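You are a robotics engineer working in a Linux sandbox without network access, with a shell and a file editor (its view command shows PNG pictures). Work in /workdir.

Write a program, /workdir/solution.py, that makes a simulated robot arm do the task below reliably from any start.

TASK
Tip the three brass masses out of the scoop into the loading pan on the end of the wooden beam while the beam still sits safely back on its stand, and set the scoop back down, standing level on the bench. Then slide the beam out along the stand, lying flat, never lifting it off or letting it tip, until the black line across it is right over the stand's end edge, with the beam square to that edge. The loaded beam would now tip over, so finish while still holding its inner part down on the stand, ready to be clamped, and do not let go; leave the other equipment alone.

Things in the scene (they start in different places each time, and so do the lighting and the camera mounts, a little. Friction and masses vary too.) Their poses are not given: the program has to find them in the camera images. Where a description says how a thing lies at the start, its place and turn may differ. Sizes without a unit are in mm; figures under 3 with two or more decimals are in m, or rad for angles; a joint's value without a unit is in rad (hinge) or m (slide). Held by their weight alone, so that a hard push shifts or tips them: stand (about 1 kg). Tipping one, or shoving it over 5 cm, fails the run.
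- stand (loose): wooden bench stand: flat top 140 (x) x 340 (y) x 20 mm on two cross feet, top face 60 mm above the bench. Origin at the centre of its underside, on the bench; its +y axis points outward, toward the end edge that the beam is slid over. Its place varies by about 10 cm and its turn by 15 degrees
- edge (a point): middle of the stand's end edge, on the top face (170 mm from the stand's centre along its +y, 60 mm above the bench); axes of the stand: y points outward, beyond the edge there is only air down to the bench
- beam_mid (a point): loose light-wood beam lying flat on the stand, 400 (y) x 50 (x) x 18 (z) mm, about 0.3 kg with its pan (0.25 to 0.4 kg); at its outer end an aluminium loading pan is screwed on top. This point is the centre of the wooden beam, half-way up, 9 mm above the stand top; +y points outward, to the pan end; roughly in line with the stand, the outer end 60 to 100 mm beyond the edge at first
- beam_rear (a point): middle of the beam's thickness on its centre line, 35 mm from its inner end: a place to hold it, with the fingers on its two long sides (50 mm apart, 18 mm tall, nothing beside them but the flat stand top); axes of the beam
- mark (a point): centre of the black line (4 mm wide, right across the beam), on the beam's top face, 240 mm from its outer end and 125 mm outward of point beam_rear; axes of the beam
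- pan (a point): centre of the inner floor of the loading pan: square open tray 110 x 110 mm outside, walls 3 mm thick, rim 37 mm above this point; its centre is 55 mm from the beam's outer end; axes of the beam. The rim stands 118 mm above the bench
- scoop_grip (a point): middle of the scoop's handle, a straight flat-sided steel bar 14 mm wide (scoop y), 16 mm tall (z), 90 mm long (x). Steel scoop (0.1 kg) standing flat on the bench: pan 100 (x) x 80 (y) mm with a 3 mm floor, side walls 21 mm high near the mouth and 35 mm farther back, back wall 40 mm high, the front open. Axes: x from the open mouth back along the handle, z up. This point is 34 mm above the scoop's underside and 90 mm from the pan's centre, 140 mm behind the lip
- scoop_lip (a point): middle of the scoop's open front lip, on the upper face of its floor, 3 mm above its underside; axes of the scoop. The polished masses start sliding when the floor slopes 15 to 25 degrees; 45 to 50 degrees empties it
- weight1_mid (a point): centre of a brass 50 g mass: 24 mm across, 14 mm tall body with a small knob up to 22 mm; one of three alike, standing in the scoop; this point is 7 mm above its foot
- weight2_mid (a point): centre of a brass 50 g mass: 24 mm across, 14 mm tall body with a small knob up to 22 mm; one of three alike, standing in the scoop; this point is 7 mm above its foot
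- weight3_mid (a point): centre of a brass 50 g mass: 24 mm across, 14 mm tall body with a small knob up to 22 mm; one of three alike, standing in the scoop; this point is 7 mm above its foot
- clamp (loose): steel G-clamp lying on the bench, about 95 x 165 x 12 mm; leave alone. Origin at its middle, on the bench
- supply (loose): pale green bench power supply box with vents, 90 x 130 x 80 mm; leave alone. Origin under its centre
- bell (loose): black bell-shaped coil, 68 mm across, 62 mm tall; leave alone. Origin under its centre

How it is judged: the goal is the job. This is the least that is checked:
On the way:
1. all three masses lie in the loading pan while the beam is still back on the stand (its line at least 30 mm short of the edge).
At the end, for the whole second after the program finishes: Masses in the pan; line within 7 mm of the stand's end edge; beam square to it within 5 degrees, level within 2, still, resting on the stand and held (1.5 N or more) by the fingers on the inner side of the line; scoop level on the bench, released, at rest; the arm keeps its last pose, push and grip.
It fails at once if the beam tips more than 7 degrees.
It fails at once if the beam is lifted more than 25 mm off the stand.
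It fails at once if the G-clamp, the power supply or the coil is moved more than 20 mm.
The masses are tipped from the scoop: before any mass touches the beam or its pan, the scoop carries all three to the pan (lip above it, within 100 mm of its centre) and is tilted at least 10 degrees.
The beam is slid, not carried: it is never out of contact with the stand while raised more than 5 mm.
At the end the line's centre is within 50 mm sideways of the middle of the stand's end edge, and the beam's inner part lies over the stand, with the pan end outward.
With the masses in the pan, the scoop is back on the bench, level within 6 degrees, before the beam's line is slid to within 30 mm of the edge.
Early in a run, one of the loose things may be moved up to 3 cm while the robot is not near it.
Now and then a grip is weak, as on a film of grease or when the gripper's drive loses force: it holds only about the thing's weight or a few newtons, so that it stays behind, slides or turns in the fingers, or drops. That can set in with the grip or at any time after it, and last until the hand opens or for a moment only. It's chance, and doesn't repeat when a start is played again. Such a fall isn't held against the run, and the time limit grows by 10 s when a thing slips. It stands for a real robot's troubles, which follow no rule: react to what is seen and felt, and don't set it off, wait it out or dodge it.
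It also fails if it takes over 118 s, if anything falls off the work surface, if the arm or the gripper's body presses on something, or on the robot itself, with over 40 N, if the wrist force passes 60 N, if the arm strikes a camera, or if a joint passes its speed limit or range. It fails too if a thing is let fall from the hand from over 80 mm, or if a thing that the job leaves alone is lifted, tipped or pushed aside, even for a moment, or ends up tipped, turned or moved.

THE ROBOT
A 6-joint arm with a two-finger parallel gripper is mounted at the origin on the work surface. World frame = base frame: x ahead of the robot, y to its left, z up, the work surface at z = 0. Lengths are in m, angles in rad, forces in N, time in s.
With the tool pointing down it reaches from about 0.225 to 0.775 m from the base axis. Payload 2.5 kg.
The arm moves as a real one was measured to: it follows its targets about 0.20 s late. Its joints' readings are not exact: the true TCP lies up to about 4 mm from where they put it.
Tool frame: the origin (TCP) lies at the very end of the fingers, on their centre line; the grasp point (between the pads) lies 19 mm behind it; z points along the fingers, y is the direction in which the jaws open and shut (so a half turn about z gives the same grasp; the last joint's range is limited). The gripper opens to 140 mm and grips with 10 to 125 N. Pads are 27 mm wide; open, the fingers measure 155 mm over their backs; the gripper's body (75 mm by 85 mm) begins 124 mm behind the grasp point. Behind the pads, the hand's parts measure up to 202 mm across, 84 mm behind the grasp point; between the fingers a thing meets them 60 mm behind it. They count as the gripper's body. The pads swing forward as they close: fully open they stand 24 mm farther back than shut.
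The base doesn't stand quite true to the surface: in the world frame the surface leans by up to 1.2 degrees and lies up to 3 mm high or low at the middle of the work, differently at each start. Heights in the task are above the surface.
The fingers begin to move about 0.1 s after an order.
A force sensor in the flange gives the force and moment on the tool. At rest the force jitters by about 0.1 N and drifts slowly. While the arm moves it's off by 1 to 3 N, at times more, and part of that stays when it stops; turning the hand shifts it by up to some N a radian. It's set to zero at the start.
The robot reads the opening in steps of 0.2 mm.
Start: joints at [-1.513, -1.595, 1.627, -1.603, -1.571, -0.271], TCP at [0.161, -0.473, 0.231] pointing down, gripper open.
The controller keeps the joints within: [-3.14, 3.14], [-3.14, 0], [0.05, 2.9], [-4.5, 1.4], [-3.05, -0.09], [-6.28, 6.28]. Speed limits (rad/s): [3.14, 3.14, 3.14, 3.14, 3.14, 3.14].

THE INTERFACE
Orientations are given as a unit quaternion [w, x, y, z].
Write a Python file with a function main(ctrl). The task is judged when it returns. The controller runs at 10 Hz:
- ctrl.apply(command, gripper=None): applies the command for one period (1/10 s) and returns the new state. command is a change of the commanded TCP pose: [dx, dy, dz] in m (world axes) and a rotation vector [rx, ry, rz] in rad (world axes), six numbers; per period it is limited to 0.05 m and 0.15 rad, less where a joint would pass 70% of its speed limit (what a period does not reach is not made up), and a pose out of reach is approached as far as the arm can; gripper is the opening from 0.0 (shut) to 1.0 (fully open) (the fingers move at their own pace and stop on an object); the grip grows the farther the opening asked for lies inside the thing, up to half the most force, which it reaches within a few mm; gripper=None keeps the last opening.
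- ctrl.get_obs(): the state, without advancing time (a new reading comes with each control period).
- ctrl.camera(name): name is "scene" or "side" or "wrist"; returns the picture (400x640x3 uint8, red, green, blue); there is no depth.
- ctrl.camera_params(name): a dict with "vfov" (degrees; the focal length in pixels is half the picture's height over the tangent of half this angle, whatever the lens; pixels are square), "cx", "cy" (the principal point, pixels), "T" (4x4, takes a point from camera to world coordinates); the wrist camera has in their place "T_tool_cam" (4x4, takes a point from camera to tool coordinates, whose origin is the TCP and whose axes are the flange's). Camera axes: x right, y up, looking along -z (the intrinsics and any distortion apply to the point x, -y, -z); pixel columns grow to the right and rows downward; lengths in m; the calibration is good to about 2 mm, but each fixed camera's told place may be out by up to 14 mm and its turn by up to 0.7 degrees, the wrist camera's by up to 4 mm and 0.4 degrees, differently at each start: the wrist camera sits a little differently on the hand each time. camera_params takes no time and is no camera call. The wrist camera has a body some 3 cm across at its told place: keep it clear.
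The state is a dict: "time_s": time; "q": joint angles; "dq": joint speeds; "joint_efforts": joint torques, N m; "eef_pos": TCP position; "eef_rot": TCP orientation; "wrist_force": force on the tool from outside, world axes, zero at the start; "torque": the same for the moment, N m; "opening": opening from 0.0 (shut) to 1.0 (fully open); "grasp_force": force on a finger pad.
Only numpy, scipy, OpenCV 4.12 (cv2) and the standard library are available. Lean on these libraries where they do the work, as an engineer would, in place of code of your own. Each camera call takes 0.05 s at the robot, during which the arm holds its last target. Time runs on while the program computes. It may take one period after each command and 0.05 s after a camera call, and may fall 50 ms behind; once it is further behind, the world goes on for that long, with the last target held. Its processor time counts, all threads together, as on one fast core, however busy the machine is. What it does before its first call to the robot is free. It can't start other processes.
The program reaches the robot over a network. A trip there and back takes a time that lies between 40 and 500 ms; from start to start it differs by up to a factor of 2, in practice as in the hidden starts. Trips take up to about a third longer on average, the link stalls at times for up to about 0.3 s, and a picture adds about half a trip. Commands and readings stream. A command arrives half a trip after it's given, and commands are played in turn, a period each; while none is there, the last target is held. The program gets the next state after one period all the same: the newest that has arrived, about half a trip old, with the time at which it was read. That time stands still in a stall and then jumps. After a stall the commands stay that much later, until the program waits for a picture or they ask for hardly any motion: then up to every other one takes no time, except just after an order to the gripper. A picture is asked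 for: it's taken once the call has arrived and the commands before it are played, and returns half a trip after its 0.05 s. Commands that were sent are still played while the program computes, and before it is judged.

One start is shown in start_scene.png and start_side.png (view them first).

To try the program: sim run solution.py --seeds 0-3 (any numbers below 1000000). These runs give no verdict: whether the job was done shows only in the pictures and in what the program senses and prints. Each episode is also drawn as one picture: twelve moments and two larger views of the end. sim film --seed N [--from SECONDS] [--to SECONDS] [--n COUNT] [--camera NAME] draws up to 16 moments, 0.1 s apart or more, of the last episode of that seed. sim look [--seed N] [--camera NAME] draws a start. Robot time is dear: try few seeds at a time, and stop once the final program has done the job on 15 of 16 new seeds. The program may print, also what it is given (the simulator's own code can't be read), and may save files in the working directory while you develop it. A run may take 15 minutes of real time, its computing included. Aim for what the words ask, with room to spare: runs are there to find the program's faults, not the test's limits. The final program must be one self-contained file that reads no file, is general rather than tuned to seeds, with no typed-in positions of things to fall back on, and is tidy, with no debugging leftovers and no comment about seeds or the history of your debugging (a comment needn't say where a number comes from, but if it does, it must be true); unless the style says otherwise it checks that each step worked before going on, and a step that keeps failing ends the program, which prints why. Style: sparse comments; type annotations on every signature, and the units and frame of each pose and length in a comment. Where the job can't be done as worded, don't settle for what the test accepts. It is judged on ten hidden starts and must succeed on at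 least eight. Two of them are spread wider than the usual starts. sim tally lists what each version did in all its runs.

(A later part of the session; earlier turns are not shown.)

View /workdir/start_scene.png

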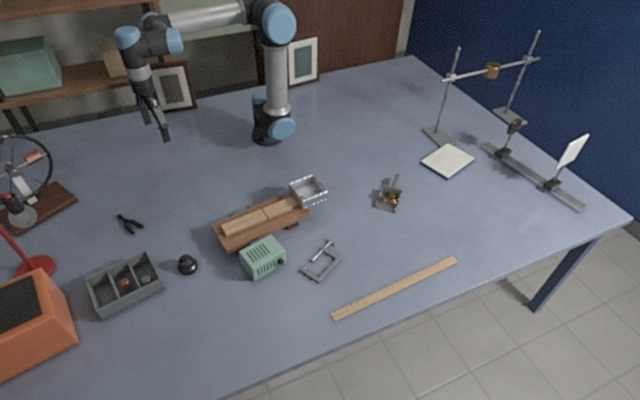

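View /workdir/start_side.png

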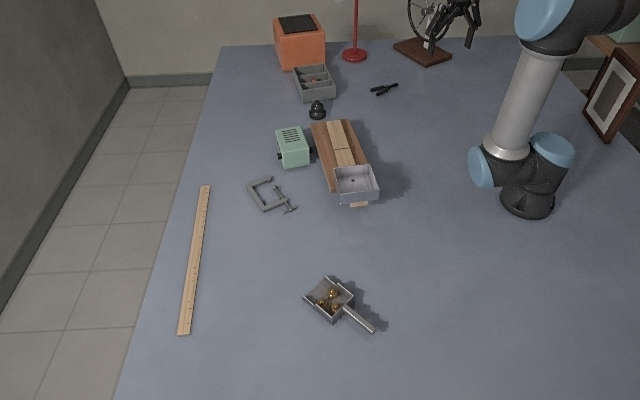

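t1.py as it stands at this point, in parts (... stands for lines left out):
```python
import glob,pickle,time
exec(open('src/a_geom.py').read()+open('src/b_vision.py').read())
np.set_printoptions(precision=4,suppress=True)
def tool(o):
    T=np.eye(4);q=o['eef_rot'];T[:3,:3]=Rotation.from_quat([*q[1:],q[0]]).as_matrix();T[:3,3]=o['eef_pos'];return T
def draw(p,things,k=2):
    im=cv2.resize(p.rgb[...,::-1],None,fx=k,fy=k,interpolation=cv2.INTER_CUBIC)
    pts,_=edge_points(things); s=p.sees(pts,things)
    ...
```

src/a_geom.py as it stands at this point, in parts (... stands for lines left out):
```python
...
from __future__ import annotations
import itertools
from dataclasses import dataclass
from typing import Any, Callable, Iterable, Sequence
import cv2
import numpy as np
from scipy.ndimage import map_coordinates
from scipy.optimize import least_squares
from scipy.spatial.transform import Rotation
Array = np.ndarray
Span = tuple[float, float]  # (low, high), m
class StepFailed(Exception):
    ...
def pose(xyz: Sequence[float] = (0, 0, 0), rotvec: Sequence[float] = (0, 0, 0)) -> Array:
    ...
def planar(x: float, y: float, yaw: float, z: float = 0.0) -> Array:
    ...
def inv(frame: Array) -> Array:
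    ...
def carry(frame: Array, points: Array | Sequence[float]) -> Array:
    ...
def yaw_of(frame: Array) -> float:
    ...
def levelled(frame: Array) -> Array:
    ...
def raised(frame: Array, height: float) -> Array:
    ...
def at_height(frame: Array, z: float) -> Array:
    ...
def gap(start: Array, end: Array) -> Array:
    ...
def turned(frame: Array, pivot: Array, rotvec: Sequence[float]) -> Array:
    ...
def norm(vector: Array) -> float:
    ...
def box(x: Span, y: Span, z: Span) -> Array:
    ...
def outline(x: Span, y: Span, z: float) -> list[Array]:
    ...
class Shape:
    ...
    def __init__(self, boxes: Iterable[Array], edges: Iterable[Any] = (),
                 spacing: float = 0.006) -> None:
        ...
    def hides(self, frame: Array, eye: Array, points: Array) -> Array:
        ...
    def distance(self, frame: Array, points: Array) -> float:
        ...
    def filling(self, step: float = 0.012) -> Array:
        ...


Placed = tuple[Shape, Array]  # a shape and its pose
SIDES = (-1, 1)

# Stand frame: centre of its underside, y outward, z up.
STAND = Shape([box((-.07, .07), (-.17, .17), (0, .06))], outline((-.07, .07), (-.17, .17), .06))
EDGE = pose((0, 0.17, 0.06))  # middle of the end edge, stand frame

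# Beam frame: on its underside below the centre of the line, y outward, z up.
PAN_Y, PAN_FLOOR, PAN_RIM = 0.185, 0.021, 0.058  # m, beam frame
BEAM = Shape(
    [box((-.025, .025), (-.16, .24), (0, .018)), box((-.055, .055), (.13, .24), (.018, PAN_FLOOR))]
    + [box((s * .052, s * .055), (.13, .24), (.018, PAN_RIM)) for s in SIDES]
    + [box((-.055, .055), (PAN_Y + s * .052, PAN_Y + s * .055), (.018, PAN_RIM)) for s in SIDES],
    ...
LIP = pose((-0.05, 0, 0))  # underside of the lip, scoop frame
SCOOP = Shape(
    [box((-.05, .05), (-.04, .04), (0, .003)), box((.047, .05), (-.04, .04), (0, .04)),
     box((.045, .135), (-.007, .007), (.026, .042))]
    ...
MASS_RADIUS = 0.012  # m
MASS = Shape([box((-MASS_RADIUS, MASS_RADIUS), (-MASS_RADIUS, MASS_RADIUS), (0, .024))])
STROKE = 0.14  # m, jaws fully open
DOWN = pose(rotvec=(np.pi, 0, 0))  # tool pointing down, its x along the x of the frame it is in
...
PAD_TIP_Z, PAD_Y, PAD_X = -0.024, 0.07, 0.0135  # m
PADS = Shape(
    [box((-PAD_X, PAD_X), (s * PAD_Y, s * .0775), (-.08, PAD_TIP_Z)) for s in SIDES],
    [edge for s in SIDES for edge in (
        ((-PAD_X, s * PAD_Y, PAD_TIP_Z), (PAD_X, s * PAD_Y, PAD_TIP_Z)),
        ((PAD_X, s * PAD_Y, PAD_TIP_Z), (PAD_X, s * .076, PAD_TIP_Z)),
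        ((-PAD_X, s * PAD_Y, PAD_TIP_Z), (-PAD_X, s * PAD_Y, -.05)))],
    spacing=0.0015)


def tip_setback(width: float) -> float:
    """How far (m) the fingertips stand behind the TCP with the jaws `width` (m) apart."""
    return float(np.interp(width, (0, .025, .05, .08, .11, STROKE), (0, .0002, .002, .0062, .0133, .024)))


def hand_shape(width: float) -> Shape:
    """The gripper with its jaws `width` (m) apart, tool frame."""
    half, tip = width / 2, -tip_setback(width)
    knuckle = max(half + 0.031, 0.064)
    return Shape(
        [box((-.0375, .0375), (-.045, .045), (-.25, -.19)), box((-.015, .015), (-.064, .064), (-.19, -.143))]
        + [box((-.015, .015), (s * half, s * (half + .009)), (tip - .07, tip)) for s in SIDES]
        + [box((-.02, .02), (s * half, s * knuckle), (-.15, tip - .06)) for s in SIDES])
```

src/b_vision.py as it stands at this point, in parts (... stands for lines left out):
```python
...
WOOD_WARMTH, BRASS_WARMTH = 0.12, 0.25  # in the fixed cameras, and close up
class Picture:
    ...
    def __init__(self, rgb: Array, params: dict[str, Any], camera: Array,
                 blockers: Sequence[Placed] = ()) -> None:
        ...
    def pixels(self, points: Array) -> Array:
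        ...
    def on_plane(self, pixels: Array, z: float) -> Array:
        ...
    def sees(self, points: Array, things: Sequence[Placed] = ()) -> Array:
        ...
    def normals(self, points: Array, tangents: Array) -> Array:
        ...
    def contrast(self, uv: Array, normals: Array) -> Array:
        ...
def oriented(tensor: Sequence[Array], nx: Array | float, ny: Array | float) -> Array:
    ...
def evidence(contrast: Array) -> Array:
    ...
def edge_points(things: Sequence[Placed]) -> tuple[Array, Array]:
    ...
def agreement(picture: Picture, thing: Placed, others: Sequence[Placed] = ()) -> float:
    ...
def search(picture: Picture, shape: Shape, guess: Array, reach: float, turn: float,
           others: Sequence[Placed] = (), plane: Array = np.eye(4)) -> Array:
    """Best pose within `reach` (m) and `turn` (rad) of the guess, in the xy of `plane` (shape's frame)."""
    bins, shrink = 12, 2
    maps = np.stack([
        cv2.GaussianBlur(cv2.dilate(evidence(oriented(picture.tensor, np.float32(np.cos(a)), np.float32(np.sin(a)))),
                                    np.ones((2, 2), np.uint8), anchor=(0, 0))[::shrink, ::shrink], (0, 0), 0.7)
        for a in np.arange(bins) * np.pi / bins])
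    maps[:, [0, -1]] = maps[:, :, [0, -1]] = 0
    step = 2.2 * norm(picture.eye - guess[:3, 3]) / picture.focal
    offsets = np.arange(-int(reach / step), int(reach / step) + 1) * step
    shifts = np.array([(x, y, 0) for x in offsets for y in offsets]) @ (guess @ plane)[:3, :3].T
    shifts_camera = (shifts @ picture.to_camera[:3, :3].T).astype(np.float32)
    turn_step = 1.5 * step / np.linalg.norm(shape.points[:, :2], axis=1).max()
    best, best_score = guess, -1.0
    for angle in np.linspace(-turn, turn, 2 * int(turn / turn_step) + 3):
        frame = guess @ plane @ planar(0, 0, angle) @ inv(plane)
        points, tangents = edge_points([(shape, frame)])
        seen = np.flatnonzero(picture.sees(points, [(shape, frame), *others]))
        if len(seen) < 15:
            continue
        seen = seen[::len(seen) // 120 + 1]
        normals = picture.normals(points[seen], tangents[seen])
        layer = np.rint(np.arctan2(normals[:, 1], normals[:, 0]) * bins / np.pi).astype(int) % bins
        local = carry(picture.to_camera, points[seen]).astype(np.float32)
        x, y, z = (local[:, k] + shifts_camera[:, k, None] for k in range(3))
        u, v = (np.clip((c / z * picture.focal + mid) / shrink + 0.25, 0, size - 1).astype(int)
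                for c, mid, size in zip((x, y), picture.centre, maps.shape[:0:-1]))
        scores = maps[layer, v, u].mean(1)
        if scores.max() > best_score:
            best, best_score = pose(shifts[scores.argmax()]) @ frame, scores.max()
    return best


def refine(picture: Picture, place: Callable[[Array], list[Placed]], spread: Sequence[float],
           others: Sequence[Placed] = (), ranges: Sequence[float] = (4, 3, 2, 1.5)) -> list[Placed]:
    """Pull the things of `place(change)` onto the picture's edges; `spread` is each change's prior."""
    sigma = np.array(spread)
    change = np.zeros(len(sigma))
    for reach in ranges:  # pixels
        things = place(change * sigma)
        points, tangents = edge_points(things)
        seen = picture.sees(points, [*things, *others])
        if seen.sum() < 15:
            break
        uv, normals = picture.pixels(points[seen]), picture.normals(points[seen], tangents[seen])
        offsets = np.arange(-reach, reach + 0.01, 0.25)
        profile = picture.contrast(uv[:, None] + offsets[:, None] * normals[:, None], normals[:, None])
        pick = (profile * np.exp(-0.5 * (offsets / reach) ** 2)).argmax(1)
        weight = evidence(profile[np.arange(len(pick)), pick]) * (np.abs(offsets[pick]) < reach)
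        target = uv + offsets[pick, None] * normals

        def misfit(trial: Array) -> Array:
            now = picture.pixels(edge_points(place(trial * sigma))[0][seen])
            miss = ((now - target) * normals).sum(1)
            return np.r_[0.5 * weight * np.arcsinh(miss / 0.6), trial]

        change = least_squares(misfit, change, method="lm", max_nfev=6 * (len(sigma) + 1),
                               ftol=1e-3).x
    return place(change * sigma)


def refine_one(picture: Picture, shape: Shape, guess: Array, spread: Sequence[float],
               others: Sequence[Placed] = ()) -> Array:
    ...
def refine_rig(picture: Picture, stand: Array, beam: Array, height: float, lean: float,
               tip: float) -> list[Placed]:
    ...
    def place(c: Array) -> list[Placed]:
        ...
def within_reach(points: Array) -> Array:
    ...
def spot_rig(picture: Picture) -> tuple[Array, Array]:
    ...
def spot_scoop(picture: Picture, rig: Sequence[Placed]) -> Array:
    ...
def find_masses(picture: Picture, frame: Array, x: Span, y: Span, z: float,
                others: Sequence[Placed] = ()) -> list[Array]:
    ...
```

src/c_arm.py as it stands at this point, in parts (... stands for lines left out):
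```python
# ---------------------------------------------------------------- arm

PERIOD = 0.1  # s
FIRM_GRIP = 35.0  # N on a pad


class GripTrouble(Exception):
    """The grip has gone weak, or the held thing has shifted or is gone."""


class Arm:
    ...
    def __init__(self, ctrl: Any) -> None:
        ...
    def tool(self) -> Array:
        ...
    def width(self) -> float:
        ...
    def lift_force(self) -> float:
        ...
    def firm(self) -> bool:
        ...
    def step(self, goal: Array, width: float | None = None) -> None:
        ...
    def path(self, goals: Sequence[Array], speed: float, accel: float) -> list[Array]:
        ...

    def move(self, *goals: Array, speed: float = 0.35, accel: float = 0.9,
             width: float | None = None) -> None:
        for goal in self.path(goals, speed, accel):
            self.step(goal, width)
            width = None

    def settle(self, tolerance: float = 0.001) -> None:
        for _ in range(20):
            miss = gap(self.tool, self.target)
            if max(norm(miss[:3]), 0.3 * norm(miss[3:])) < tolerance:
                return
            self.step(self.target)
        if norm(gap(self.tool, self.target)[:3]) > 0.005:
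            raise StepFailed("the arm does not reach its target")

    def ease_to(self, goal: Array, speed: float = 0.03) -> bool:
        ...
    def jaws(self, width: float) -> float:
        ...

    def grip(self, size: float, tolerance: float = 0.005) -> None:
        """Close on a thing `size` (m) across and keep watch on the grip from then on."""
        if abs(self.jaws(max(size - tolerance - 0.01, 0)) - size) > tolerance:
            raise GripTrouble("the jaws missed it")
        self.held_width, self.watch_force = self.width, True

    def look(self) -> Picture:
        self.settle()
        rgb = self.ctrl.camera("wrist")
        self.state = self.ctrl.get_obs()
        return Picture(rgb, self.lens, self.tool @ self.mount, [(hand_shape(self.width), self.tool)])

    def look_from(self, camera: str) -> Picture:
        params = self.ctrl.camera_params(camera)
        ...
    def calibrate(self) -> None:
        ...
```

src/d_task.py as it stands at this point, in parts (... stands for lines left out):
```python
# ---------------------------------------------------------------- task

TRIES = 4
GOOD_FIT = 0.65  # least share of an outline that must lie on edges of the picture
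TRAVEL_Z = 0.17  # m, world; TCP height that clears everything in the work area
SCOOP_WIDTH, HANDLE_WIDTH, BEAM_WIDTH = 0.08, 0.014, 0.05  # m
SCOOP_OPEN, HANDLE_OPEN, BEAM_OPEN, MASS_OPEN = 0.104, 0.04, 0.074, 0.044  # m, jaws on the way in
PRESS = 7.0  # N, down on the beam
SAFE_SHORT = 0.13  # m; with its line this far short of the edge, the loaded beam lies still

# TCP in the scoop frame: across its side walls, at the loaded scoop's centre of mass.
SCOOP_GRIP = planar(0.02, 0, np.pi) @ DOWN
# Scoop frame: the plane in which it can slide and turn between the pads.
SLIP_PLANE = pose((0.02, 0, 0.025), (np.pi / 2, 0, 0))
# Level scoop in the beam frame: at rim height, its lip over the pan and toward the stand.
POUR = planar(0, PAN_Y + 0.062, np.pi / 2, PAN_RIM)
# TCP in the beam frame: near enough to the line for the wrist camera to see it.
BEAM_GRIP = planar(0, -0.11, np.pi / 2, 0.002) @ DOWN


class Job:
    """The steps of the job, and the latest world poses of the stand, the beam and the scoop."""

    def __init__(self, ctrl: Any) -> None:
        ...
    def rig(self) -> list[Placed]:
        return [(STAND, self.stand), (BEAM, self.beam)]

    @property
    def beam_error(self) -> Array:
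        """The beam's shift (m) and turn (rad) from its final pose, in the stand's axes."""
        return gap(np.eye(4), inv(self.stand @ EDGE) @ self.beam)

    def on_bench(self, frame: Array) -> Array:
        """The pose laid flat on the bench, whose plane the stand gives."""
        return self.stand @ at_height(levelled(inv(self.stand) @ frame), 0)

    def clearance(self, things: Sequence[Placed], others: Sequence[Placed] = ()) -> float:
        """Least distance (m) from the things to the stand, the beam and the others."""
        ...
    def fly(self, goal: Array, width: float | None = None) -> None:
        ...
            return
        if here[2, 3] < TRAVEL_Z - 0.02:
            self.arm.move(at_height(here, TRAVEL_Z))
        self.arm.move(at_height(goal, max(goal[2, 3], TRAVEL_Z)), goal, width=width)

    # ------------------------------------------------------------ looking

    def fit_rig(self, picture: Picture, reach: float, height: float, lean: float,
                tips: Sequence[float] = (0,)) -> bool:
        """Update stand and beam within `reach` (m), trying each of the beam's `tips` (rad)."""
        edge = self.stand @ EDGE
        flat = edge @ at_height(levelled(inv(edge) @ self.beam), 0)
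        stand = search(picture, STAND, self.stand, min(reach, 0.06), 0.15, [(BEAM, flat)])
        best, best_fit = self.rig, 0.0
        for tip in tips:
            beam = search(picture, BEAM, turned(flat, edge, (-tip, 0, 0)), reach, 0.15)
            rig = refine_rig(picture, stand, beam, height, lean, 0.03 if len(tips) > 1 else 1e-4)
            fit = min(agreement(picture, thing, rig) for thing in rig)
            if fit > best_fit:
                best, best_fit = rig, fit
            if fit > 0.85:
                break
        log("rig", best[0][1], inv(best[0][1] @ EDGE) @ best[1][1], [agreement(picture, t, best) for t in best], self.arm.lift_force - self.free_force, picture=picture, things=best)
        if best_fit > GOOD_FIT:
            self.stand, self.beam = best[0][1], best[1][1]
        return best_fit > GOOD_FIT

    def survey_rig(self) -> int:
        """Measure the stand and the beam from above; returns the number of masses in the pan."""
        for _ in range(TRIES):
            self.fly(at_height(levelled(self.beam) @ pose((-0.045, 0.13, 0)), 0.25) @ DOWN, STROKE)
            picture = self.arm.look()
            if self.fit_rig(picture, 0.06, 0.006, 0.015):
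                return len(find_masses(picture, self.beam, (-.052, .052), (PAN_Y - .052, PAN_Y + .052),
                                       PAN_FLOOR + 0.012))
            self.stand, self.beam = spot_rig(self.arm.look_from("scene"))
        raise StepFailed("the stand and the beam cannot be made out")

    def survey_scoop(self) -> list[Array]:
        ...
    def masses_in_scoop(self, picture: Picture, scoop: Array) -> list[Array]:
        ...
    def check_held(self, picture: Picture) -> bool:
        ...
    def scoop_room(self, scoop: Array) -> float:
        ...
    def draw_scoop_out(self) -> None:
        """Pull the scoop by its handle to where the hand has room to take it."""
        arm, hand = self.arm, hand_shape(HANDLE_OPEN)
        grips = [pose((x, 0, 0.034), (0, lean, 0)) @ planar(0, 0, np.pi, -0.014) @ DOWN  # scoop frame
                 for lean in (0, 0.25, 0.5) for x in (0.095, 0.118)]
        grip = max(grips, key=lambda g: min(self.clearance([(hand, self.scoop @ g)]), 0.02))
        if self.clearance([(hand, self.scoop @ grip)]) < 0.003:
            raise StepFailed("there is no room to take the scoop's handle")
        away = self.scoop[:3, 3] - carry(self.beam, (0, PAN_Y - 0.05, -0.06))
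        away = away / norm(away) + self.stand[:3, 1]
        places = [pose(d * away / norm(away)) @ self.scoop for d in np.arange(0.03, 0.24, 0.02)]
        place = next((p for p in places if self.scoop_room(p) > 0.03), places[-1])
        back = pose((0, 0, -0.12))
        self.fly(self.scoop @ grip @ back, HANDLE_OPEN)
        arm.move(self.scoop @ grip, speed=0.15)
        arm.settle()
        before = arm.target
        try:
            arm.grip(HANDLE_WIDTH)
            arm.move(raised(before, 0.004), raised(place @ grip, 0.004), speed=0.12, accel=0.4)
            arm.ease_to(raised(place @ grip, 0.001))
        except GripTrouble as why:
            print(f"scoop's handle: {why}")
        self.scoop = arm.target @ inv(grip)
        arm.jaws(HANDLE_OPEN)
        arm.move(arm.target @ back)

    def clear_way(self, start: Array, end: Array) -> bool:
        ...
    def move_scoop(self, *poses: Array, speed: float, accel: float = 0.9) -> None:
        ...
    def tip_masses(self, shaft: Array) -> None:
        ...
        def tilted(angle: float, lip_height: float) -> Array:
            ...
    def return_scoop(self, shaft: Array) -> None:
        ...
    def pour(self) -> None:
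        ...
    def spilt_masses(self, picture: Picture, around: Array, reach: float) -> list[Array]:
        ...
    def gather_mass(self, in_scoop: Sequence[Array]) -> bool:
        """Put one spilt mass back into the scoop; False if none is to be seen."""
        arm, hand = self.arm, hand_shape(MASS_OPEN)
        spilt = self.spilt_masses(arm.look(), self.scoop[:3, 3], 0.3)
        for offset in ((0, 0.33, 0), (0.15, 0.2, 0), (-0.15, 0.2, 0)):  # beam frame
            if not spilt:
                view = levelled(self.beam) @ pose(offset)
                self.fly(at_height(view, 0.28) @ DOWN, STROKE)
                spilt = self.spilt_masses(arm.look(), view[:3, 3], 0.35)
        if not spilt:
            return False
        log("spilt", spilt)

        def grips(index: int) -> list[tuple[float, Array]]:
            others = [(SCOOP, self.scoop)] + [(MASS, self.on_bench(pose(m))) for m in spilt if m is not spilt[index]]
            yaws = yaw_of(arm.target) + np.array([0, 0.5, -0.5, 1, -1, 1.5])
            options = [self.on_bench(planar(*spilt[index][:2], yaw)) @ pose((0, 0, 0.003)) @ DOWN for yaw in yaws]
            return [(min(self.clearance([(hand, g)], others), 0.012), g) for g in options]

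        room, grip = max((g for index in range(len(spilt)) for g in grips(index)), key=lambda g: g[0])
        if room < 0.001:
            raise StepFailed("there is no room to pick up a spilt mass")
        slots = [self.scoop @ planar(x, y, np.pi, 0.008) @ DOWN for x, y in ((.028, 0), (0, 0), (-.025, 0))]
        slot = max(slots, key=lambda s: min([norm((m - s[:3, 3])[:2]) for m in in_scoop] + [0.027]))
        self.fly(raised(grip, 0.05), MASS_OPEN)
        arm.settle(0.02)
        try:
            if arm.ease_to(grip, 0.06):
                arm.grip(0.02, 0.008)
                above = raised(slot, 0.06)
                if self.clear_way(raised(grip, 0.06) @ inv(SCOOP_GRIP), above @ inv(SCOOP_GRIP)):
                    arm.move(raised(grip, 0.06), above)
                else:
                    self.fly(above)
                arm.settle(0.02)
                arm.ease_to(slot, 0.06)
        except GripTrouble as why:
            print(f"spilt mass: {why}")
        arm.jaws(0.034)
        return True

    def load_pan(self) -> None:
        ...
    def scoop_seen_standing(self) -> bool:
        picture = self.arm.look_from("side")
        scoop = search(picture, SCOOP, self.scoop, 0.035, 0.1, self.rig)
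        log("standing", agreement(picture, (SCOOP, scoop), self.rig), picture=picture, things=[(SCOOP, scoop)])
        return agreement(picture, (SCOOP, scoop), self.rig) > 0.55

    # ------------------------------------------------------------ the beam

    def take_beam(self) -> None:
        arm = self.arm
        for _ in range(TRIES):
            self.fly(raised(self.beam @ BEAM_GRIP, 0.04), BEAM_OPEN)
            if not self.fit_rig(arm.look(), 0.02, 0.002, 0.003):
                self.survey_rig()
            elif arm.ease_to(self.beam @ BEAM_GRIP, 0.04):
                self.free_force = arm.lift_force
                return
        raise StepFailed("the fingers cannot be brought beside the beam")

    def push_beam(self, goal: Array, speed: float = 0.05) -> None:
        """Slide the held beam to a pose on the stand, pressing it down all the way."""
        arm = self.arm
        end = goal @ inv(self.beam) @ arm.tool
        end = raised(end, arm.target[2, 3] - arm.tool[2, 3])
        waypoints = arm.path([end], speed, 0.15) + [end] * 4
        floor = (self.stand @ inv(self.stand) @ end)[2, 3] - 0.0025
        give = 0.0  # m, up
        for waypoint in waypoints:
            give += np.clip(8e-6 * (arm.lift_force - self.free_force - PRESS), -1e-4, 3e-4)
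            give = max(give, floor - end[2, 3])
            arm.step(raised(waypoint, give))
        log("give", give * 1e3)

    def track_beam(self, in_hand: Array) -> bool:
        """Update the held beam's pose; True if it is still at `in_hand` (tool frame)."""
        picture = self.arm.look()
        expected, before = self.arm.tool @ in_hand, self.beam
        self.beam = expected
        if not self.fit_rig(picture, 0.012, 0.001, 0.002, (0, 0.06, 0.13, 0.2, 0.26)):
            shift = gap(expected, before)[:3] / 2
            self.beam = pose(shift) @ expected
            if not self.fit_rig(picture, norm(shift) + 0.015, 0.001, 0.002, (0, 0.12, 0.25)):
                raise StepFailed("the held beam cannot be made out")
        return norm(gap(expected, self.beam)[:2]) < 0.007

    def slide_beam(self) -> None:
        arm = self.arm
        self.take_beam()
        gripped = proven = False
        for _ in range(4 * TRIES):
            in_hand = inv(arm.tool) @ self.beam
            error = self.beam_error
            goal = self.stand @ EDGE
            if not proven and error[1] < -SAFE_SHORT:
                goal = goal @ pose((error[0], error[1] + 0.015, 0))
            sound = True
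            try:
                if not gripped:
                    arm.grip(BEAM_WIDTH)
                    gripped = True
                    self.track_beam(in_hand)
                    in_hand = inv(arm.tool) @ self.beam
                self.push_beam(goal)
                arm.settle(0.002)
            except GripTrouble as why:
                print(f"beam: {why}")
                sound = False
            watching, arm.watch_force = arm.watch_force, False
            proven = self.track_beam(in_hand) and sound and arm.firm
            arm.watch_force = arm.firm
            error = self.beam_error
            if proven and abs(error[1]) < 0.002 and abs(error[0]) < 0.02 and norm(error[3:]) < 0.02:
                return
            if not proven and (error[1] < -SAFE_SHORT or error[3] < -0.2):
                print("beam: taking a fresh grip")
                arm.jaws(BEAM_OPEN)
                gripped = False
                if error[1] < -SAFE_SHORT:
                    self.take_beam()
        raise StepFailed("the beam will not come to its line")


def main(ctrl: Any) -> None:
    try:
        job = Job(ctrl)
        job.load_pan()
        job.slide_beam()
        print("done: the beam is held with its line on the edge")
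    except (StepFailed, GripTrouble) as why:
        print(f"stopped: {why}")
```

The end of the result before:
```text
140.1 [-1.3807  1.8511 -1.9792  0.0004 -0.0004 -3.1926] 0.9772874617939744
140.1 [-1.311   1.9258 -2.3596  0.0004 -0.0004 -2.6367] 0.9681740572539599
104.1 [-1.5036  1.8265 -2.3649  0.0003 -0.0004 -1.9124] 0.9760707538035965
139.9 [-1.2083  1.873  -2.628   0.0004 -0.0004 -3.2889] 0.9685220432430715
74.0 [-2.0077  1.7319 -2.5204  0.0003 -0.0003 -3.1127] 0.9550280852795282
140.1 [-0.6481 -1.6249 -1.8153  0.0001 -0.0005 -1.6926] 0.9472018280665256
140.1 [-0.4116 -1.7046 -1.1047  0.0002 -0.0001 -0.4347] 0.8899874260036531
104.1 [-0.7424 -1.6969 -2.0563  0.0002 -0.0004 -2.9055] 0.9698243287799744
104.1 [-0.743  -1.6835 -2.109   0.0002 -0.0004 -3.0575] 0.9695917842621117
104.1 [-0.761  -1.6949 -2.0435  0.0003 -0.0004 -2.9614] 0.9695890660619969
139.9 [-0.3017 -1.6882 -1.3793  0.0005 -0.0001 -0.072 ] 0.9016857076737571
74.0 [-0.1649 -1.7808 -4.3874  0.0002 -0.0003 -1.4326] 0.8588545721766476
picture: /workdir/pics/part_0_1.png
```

```bash
cd /workdir; cat > src/x_touch.py <<'E'

def _touch(ctrl):
    job = Job(ctrl); arm = job.arm
    job.survey_rig()
    for y, w in ((-0.11, 0.062), (-0.03, 0.062), (-0.03, 0.1)):
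        g = job.beam @ planar(0, y, np.pi / 2, 0) @ DOWN
        job.fly(raised(g, 0.04), w); job.fit_rig(arm.look(), 0.02, 0.002, 0.003)
        g = job.beam @ planar(0, y, np.pi / 2, -tip_setback(w)) @ DOWN
        arm.move(raised(g, 0.009)); arm.settle(); f0 = arm.lift_force; t0 = arm.state['torque'].copy(); F0 = arm.state['wrist_force'].copy()
        for k in range(80):
            arm.step(raised(arm.target, -0.0002))
            if arm.lift_force - f0 > 6: break
        log('touch', w, inv(job.stand) @ arm.tool, (arm.tool[2, 3] - g[2, 3]) * 1e3, arm.state['wrist_force'] - F0, arm.state['torque'] - t0)
        arm.move(raised(g, 0.04))
main = _touch
E
cat src/[a-d]_*.py src/x_touch.py src/z_dev.py > touch.py; sim run touch.py --seeds 0-2
```

```text
seed 0: ran (29.12 s, 0.67 s of it while the program computed)
  peaks (forces smoothed over 0.04 s; joint_speed as a share of its limit): {'wrist_N': 26.77, 'joint_speed': 0.45}
  printed:
      4.8 rig (452.2 -193.6 -0.6 | 1.06 -0.53 0.39) (8.5 -143.7 0.0 | -0.00 0.00 1.60) [0.934 0.936] -0.054
      8.5 rig (451.2 -198.1 -0.3 | 0.98 -0.53 0.39) (8.8 -142.7 0.0 | -0.00 0.00 1.59) [0.917 0.979] -0.168
     12.6 touch 0.062 (12.0 -82.6 60.8 | 125.50 129.02 -0.00) 4.523 [-1.3375049   2.13815319  6.3124685 ] [ 0.64199416  0.71285249 -0.0657126 ]
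     16.1 rig (451.6 -203.9 -1.1 | 0.95 -0.53 0.44) (8.8 -137.1 -0.0 | 0.00 -0.00 1.51) [0.892 0.978] -0.014
     20.3 touch 0.062 (9.7 3.0 60.9 | 125.58 128.94 0.00) 4.568 [-1.69996974  1.69371985  6.95617844] [ 0.58280609  0.8057313  -0.05967668]
     22.7 rig (451.7 -204.0 -1.2 | 0.92 -0.52 0.48) (8.8 -137.2 -0.0 | 0.00 -0.00 1.49) [0.885 0.983] -0.857
     26.8 touch 0.100 (9.7 2.9 53.8 | 125.61 128.91 -0.00) 4.770 [-2.18831585  1.27033728  7.43125753] [ 0.59842958  0.92573454 -0.09304299]
    saved d/r5206_2.pkl
    grip force drops: []
seed 1: ran (28.09 s, 0.68 s of it while the program computed)
  peaks (forces smoothed over 0.04 s; joint_speed as a share of its limit): {'wrist_N': 30.41, 'joint_speed': 0.44}
  printed:
      5.8 rig (517.6 -39.9 0.1 | 0.42 0.51 13.68) (-4.8 -163.4 0.0 | -0.00 -0.00 -0.40) [0.925 0.963] 0.401
      9.7 rig (517.8 -45.4 -2.3 | 0.41 0.52 13.95) (-4.7 -160.7 0.0 | -0.00 -0.00 -0.69) [0.931 0.897] 0.497
     12.9 touch 0.062 (-6.0 -100.7 63.7 | 128.02 126.49 -0.01) 7.342 [-2.77581107  1.45929187  8.25863781] [ 0.49009971  1.12504833 -0.07093852]
     16.6 rig (517.8 -43.2 -1.9 | 0.37 0.53 13.66) (-4.6 -163.9 0.0 | -0.00 -0.00 -0.31) [0.903 0.987] 0.265
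     20.0 touch 0.062 (-4.8 -23.9 62.6 | 127.61 126.92 -0.00) 6.305 [-2.2961394   0.2048201   6.07938287] [ 0.27957669  0.90175825 -0.05962632]
     22.4 rig (517.3 -39.5 -2.1 | 0.38 0.53 13.97) (-4.9 -167.7 0.0 | -0.00 -0.00 -0.59) [0.889 0.987] 0.083
     25.9 touch 0.100 (-5.2 -27.7 55.7 | 127.92 126.60 -0.00) 6.627 [-2.11868883  1.45695968  7.44757302] [ 0.32161265  1.09741114 -0.09923617]
    saved d/r6591_1.pkl
    grip force drops: []
seed 2: ran (31.08 s, 0.72 s of it while the program computed)
  peaks (forces smoothed over 0.04 s; joint_speed as a share of its limit): {'wrist_N': 30.27, 'joint_speed': 0.46}
  printed:
      5.4 rig (516.1 -176.3 -3.1 | 0.71 -0.83 1.29) (0.2 -151.3 0.0 | -0.00 -0.00 -3.07) [0.928 0.919] 0.193
      9.2 rig (516.7 -179.3 -4.3 | 0.71 -0.83 1.25) (0.3 -150.9 -0.0 | 0.00 0.00 -3.00) [0.935 0.986] -0.001
     13.7 touch 0.062 (-5.4 -90.8 60.6 | 130.54 123.89 -0.00) 4.326 [-2.48592496  2.57621579  9.78656381] [ 0.92000273  1.18865978 -0.0708685 ]
     17.5 rig (516.8 -175.7 -4.7 | 0.73 -0.83 1.37) (0.3 -154.9 -0.0 | 0.00 0.00 -3.12) [0.924 0.988] 0.315
     21.8 touch 0.062 (-1.2 -14.8 61.1 | 130.68 123.76 0.01) 4.739 [-1.55388214  1.3160892   6.20115668] [ 0.50817029  0.82540542 -0.03472406]
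     24.2 rig (516.7 -173.8 -4.5 | 0.77 -0.83 1.38) (0.3 -156.8 -0.0 | 0.00 0.00 -3.09) [0.892 0.987] -0.021
     28.7 touch 0.100 (-1.2 -16.8 53.8 | 130.66 123.78 0.00) 4.714 [-1.70584921  1.95390726  8.2642178 ] [ 0.6548063   1.12658264 -0.06848794]
    saved d/r4689_0.pkl
    grip force drops: []
seed 0 drawn, picture: /workdir/pics/film_33_0.png
seed 1 drawn, picture: /workdir/pics/film_33_1.png
seed 2 drawn, picture: /workdir/pics/film_33_2.png
3 run
```

```bash
cd /workdir; cat > zoom.py <<'E'
import sys,pickle,cv2,numpy as np
R=pickle.load(open(sys.argv[1],'rb')); out=[]
for i in sys.argv[2].split(','):
    t,n,rgb,uv,*_=R['ev'][int(i)]; k=3
    im=cv2.resize(rgb[...,::-1],None,fx=k,fy=k,interpolation=cv2.INTER_CUBIC)
    for u in uv: cv2.circle(im,tuple(np.rint((u+.5)*k-.5).astype(int)),1,(0,0,255),-1)
    out.append(im[:,500:1420])
cv2.imwrite('m.png',np.hstack(out))
E
python3 zoom.py d/r6591_1.pkl 1,2
```

View /workdir/m.png

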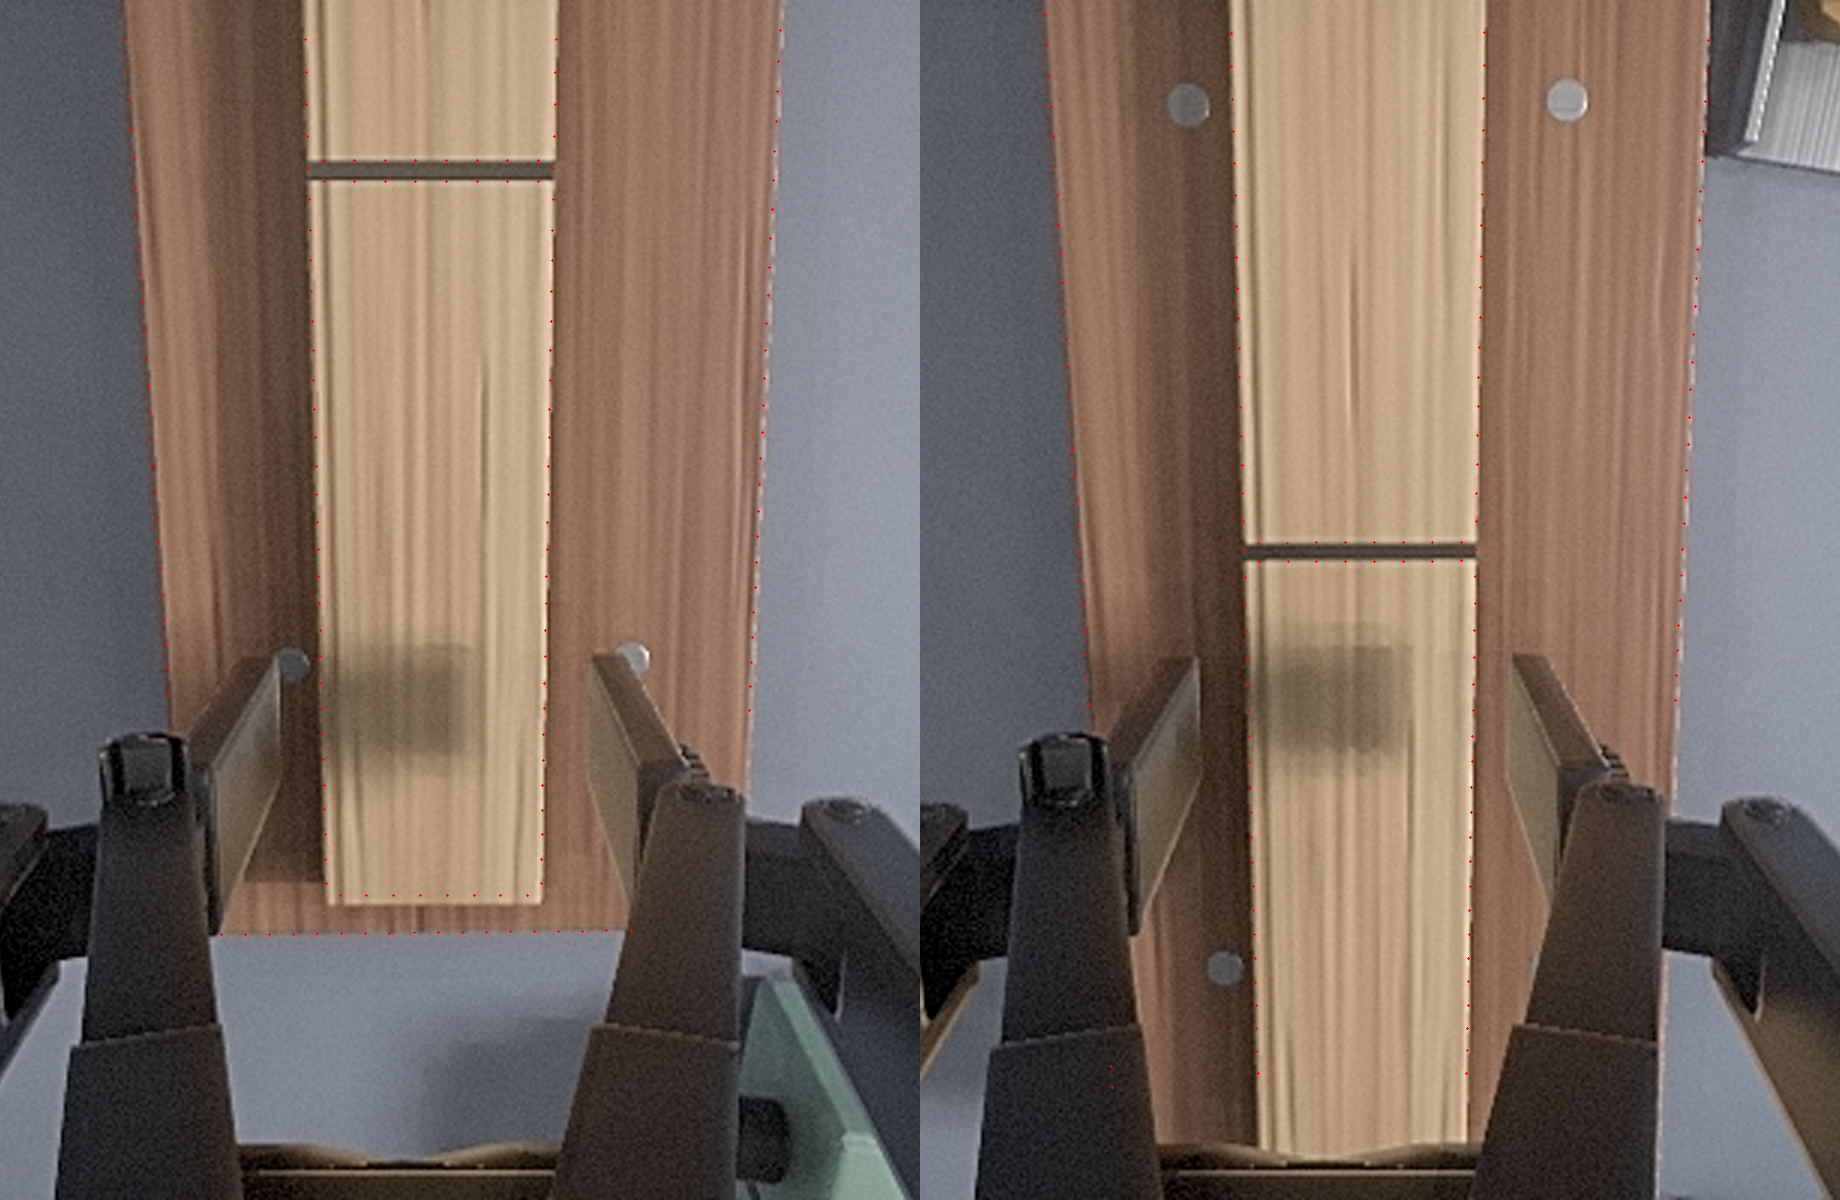

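```bash
cd /workdir; python3 - <<'E'
s=open('src/a_geom.py').read()
s=s.replace('''EDGE = pose((0, 0.17, 0.06))  # middle of the end edge, stand frame
''','''STAND_END = Shape(STAND.boxes, [((-.07, .17, .06), (.07, .17, .06))], spacing=0.003)
EDGE = pose((0, 0.17, 0.06))  # middle of the end edge, stand frame
''')
a=s.index("def tip_setback"); b=s.index("def hand_shape")
s=s[:a]+'''def tip_z(width: float) -> float:
    """Where the fingertips touch things (m, tool z) with the jaws `width` (m) apart."""
    lead = 0.0045  # m; they touch this much sooner than the wrist camera suggests
    setback = np.interp(width, (0, .025, .05, .08, .11, STROKE), (0, .0002, .002, .0062, .0133, .024))
    return lead - float(setback)


'''+s[b:]
s=s.replace("-tip_setback(width)","tip_z(width)")
open('src/a_geom.py','w').write(s)

s=open('src/b_vision.py').read()
s=s.replace("scores = maps[layer, v, u].mean(1)","scores = maps[layer, v, u].mean(1) - 0.04 * np.linalg.norm(shifts, axis=1) / reach")
s=s.replace("ranges: Sequence[float] = (4, 3, 2, 1.5)","ranges: Sequence[float] = (6, 4, 2.5, 1.5)")
open('src/b_vision.py','w').write(s)

s=open('src/c_arm.py').read()
s=s.replace("FIRM_GRIP = 35.0  # N on a pad","FIRM_GRIP = 48.0  # N on a pad\nSTIFFNESS = 13e3  # N/m, of the arm pressing down")
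s=s.replace('''    def look(self) -> Picture:
        self.settle()
''','''    def look(self) -> Picture:
        self.settle(0.002)
''')
s=s.replace("def settle(self, tolerance: float = 0.001)","def settle(self, tolerance: float)")
s=s.replace("norm(gap(self.tool, self.target)[:3]) > 0.005","norm(gap(self.tool, self.target)[:3]) > max(tolerance, 0.008)")
open('src/c_arm.py','w').write(s)

s=open('src/d_task.py').read()
s=s.replace("arm.settle()","arm.settle(0.001)")
s=s.replace("0.104, 0.04, 0.074, 0.044","0.104, 0.04, 0.066, 0.044")
s=s.replace("PRESS = 7.0  # N, down on the beam","SLIDING_PRESS, HOLDING_PRESS = 1.5, 6.0  # N, down on the beam; more while sliding drags the stand")
s=s.replace("SCOOP_GRIP = planar(0.02, 0, np.pi) @ DOWN","SCOOP_GRIP = planar(0.02, 0, np.pi, 0.005 + tip_z(SCOOP_WIDTH)) @ DOWN")
s=s.replace("planar(0, -0.11, np.pi / 2, 0.002) @ DOWN","planar(0, -0.11, np.pi / 2, 0.005 + tip_z(BEAM_WIDTH)) @ DOWN")
s=s.replace("planar(0, 0, np.pi, -0.014)","planar(0, 0, np.pi, -0.012)")
s=s.replace("pose((0, 0, 0.003)) @ DOWN for yaw","pose((0, 0, 0.003 + tip_z(0.02))) @ DOWN for yaw").replace("planar(x, y, np.pi, 0.008)","planar(x, y, np.pi, 0.008 + tip_z(0.02))")
a=s.index("    def fit_rig"); b=s.index("    def survey_rig")
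s=s[:a]+'''    def fit_rig(self, picture: Picture, reach: float, height: float, lean: float,
                tips: Sequence[float] = (0,)) -> bool:
        """Update stand and beam within `reach` (m), trying each of the beam's `tips` (rad)."""
        flat = self.flat_beam
        stand = search(picture, STAND, self.stand, np.clip(reach, 0.03, 0.06), 0.1, [(BEAM, flat)])
        for tip in tips:
            beam = search(picture, BEAM, turned(flat, self.stand @ EDGE, (-tip, 0, 0)), reach, 0.12)
            rig = refine_rig(picture, stand, beam, height, lean, 0.03 if len(tips) > 1 else 1e-4)
            stand_fit, beam_fit = (agreement(picture, thing, rig) for thing in rig)
            log("rig", rig[0][1], inv(rig[0][1] @ EDGE) @ rig[1][1], stand_fit, beam_fit, self.arm.lift_force - self.free_force, picture=picture, things=rig)
            if stand_fit > 0.55 and beam_fit > (0.85 if tip else 0.78):
                self.stand, self.beam = rig[0][1], rig[1][1]
                return True
        return False

'''+s[b:]
s=s.replace('''    def on_bench(''','''    @property
    def flat_beam(self) -> Array:
        """The beam's pose laid flat on the stand."""
        edge = self.stand @ EDGE
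        return edge @ at_height(levelled(inv(edge) @ self.beam), 0)

    def on_bench(''')
a=s.index("    def take_beam"); b=s.index("def main")
s=s[:a]+'''    def take_beam(self) -> None:
        """Grip the beam's inner part, with the fingertips clear of the stand."""
        arm, extra = self.arm, 0.0  # m, up
        for _ in range(TRIES):
            self.fly(raised(self.beam @ BEAM_GRIP, 0.035), BEAM_OPEN)
            if not self.fit_rig(arm.look(), 0.02, 0.002, 0.003):
                self.survey_rig()
                continue
            if arm.ease_to(raised(self.beam @ BEAM_GRIP, extra)):
                self.free_force = arm.lift_force
                try:
                    arm.grip(BEAM_WIDTH)
                except GripTrouble as why:
                    print(f"beam: {why}")
                else:
                    log("gripped", arm.lift_force - self.free_force)
                    if arm.lift_force - self.free_force < 11:
                        self.beam = self.stand @ EDGE @ levelled(inv(self.stand @ EDGE) @ self.beam)
                        return
                    extra += 0.002
                arm.jaws(BEAM_OPEN)
            else:
                extra += 0.002
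        raise StepFailed("the beam cannot be gripped")

    def push_beam(self, goal: Array, press: float) -> None:
        """Slide the held beam to a world pose flat on the stand, pressing with `press` (N)."""
        arm, tip = self.arm, self.beam_error[3]
        if abs(tip) > 0.02:
            arm.move(turned(arm.target, self.stand @ EDGE, (-tip, 0, 0)), speed=0.02)
            arm.settle(0.003)
        arm.step(raised(arm.target, np.clip((arm.lift_force - self.free_force - press) / STIFFNESS, -5e-4, 2e-3)))
        give = 0.0  # m, up
        for k, waypoint in enumerate(arm.path([goal @ inv(self.flat_beam) @ arm.target], 0.045, 0.15)):
            if k > 6:  # until then the force reading predates the step above
                give += np.clip(9e-6 * (arm.lift_force - self.free_force - press), -1e-4, 3e-4)
            arm.step(raised(waypoint, give))
        log("give", give * 1e3)

    def track_beam(self, in_hand: Array) -> bool:
        """Update the held beam's pose; True if it is still at `in_hand` (tool frame)."""
        picture, before = self.arm.look(), self.beam
        self.beam = expected = self.arm.tool @ in_hand
        if not self.fit_rig(picture, 0.012, 0.001, 0.002, (0, 0.07, 0.14, 0.2, 0.26)):
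            shift = gap(expected, before)[:3] / 2
            self.beam = pose(shift) @ expected
            if not self.fit_rig(picture, norm(shift) + 0.015, 0.001, 0.002, (0, 0.12, 0.25)):
                raise StepFailed("the held beam cannot be made out")
        short = self.beam_error[1]
        if short > -0.04 and agreement(picture, (STAND_END, self.stand), self.rig) < 0.5:
            print("beam: the stand's edge is still out of sight")
            self.stand = self.stand @ pose((0, max(short + 0.015, 0), 0))
        return norm(gap(expected, self.beam)[:2]) < 0.006

    def slide_beam(self) -> None:
        """A short slide to prove the grip, then the rest; back to safety if the grip fails."""
        arm, press = self.arm, SLIDING_PRESS
        self.take_beam()
        start = self.beam_error[1]
        line = start + 0.012  # m, where the line is to go, outward of the edge
        troubled = False
        for _ in range(3 * TRIES):
            in_hand, stand = inv(arm.tool) @ self.beam, self.stand
            sound = True
            try:
                self.push_beam(self.stand @ EDGE @ pose((self.beam_error[0] * (line < 0), line, 0)), press)
                if line == 0:
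                    arm.step(raised(arm.target, (press - HOLDING_PRESS) / STIFFNESS))
            except GripTrouble as why:
                print(f"beam: {why}")
                sound = False
            arm.watch_force = False
            sound = self.track_beam(in_hand) and sound and arm.firm
            arm.watch_force = arm.firm
            error = self.beam_error
            if abs(error[1]) < 0.002 and abs(error[0]) < 0.02 and norm(error[3:]) < 0.02:
                return
            if norm(gap(stand, self.stand)[:2]) > 0.006:
                press = -1.5
            safe = error[1] < max(start + 0.016, -SAFE_SHORT)
            if safe and (troubled or not sound):
                print("beam: taking a fresh grip")
                arm.jaws(BEAM_OPEN)
                self.take_beam()
                line, troubled = self.beam_error[1] + 0.012, False
            elif error[3] < -0.2 and not sound:
                print("beam: it has tipped onto the bench; gripping it again")
                arm.jaws(BEAM_OPEN)
                arm.grip(BEAM_WIDTH)
                line, troubled = 0, False
            else:
                line = start if not sound and (troubled or not arm.firm) else 0
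                troubled = not sound
        raise StepFailed("the beam will not come to its line")


'''+s[b:]
s=s.replace('''                        self.beam = self.stand @ EDGE @ levelled(inv(self.stand @ EDGE) @ self.beam)
''','')
open('src/d_task.py','w').write(s)
E
cat src/[a-d]_*.py src/z_dev.py > dev.py; sim run dev.py --seeds 1-3
```

```text
seed 1: stopped at 78.33 s: the force at the wrist passed 60 N (78.33 s, 1.5 s of it while the program computed)
  peaks (forces smoothed over 0.04 s; joint_speed as a share of its limit): {'wrist_N': 60.32, 'joint_speed': 0.45}
  printed:
      5.7 rig (517.5 -40.0 0.1 | 0.42 0.55 13.65) (-4.8 -163.3 0.0 | -0.00 -0.00 -0.38) 0.926 0.963 0.229
      9.4 scoop (619.2 130.4 -0.5 | 0.76 0.16 95.12) (139.0 141.6 -0.6 | 0.00 -0.00 81.47) 0.904
      9.4 count 0 3 0.006
    scoop's handle: the grip has gone weak
     17.7 scoop (620.3 130.4 -1.0 | 0.77 0.16 95.40) (140.1 141.3 -1.1 | 0.01 -0.01 81.76) 0.891
     17.7 count 0 3 0.007
     27.4 scoop (647.1 173.4 -0.8 | 0.76 0.16 95.59) (176.3 176.7 -0.9 | 0.00 -0.00 81.94) 0.884
     27.4 count 0 3 0.032
     34.2 held (-0.8 -0.3 0.1 | -0.04 -0.00 0.19) 0.892 0.003
     38.1 held (-0.4 -0.5 -0.3 | -0.03 -0.32 0.18) 0.837 0.003
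     38.1 pan (1.5 0.9 -0.1 | -0.01 -0.00 -0.10) 0.932
     45.6 held (-0.8 -0.3 -0.1 | -0.08 0.50 0.19) 0.887 0.003
     52.7 rig (516.9 -40.2 -0.1 | 0.33 0.69 13.91) (-4.4 -164.3 0.0 | -0.00 -0.00 -0.78) 0.920 0.964 0.069
     53.6 standing 0.738
     57.4 rig (517.7 -45.3 -2.2 | 0.31 0.70 13.89) (-4.8 -162.0 0.0 | -0.00 -0.00 -0.83) 0.948 0.911 0.255
     60.5 gripped 6.212
     61.1 give 0.000
     62.7 rig (517.8 -45.7 -2.6 | 0.31 0.69 13.87) (-5.0 -150.2 2.0 | -0.76 0.00 0.10) 0.919 0.979 0.686
     66.5 give -0.207
     68.2 rig (517.7 -42.8 -2.6 | 0.31 0.69 13.88) (-0.4 -3.0 0.1 | -1.58 -0.00 -0.06) 0.935 0.968 3.441
     69.8 give 0.000
     71.5 rig (517.5 -42.8 -2.7 | 0.30 0.69 13.81) (0.3 -1.3 0.0 | -1.49 0.00 0.07) 0.935 0.969 13.440
     74.2 give 0.000
     77.3 rig (517.5 -42.5 -2.8 | 0.29 0.68 13.91) (1.1 -1.2 0.0 | -1.66 -0.00 -0.09) 0.935 0.968 18.224
    saved d/r6591_2.pkl
    grip force drops: [(13.1, 29), (23.7, 16), (48.1, 3)]
seed 2: ran (50.34 s, 1.02 s of it while the program computed)
  peaks (forces smoothed over 0.04 s; joint_speed as a share of its limit): {'wrist_N': 9.33, 'joint_speed': 0.49}
  printed:
      5.4 rig (516.2 -176.4 -3.2 | 0.78 -0.85 1.30) (0.2 -151.2 0.0 | -0.00 -0.00 -3.08) 0.928 0.919 0.154
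      8.8 scoop (667.6 200.7 2.5 | -0.20 -1.30 103.34) (160.0 373.6 -1.7 | -0.00 0.01 102.05) 0.849
      8.8 count 0 3 0.089
     15.3 held (2.0 -0.6 -0.2 | -0.12 0.75 0.70) 0.906 0.003
     18.8 held (2.0 -0.5 0.4 | -0.04 -0.30 0.69) 0.816 0.003
     18.8 pan (-0.3 1.0 -0.2 | -0.00 0.00 -0.29) 0.765
     26.8 held (1.9 -0.4 -0.1 | 0.00 0.55 0.56) 0.889 0.003
     33.6 rig (516.0 -176.7 -3.3 | 0.68 -0.79 1.30) (0.3 -151.4 0.0 | -0.00 -0.00 -3.07) 0.910 0.913 -0.087
     34.4 standing 0.722
     38.1 rig (516.6 -179.2 -4.2 | 0.69 -0.79 1.31) (0.3 -151.3 -0.0 | 0.00 0.00 -3.05) 0.917 0.986 0.271
     41.2 gripped 5.439
     41.9 give 0.000
     43.5 rig (516.6 -179.3 -4.5 | 0.68 -0.78 1.30) (0.7 -139.6 0.2 | -0.09 -0.00 -0.29) 0.909 0.976 -0.500
     47.0 give -0.081
     48.8 rig (516.2 -178.6 -4.7 | 0.67 -0.78 1.18) (0.2 -2.0 0.0 | -0.28 0.00 0.14) 0.938 0.973 4.484
    done: the beam is held with its line on the edge
    saved d/r4689_1.pkl
    grip force drops: []
seed 3: ran (69.08 s, 1.38 s of it while the program computed)
  peaks (forces smoothed over 0.04 s; joint_speed as a share of its limit): {'wrist_N': 9.28, 'joint_speed': 0.42}
  printed:
      4.0 rig (451.6 -258.3 -9.9 | 0.13 -1.13 8.39) (-11.7 -163.3 0.0 | -0.00 -0.00 -2.28) 0.913 0.959 -0.312
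      7.2 scoop (640.9 261.3 -3.0 | -1.33 -0.71 143.83) (263.2 486.4 1.3 | -0.01 0.01 135.45) 0.889
      7.2 count 0 3 0.238
     12.9 held (-1.0 -0.3 2.3 | -0.07 0.99 -0.06) 0.911 0.003
     16.7 held (-0.7 -0.3 2.6 | -0.45 1.01 -0.19) 0.899 0.003
     16.8 pan (0.8 2.5 1.2 | 0.01 -0.00 -0.16) 0.842
    scoop: the grip has gone weak
     17.8 trouble
     21.6 held (-0.4 -0.3 -0.4 | -0.36 -0.33 -0.23) 0.909 0.003
     27.5 rig (451.8 -258.2 -9.7 | 0.12 -1.51 8.38) (-11.4 -163.5 0.0 | -0.00 -0.00 -2.35) 0.914 0.959 -0.531
     30.8 scoop (641.3 262.4 -2.1 | -1.80 -0.90 143.78) (263.5 487.4 0.6 | -0.01 0.00 135.41) 0.891
     30.8 count 0 3 0.239
     36.5 held (-0.6 -0.3 1.1 | -0.16 0.24 -0.08) 0.910 0.003
     40.2 held (-0.7 -0.2 1.7 | -0.32 0.76 -0.18) 0.899 0.003
     40.3 pan (3.5 1.7 1.1 | 0.01 -0.00 0.56) 0.844
     48.4 held (-0.6 -0.3 1.2 | -0.34 0.12 -0.17) 0.893 0.003
     54.4 rig (451.8 -257.7 -9.1 | 0.24 -1.59 8.39) (-11.4 -163.3 0.0 | -0.00 -0.00 -2.33) 0.912 0.956 0.044
     55.0 standing 0.758
     58.3 rig (452.5 -261.4 -9.2 | 0.16 -1.57 8.39) (-11.2 -162.5 0.0 | -0.00 -0.00 -2.39) 0.944 0.984 0.137
     60.9 gripped 6.413
     61.5 give 0.000
     62.6 rig (452.7 -261.9 -9.7 | 0.15 -1.56 8.41) (-11.2 -150.2 1.0 | -0.37 -0.00 -0.02) 0.909 0.959 0.522
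     66.3 give -0.130
     67.5 rig (452.4 -260.7 -9.7 | 0.16 -1.55 8.23) (-0.3 -1.6 0.0 | -0.72 0.00 0.19) 0.933 0.953 5.177
    done: the beam is held with its line on the edge
    saved d/r1410_0.pkl
    grip force drops: [(17.8, 32)]
seed 1 drawn, picture: /workdir/pics/film_36_1.png
seed 2 drawn, picture: /workdir/pics/film_36_2.png
seed 3 drawn, picture: /workdir/pics/film_36_3.png
3 run
```

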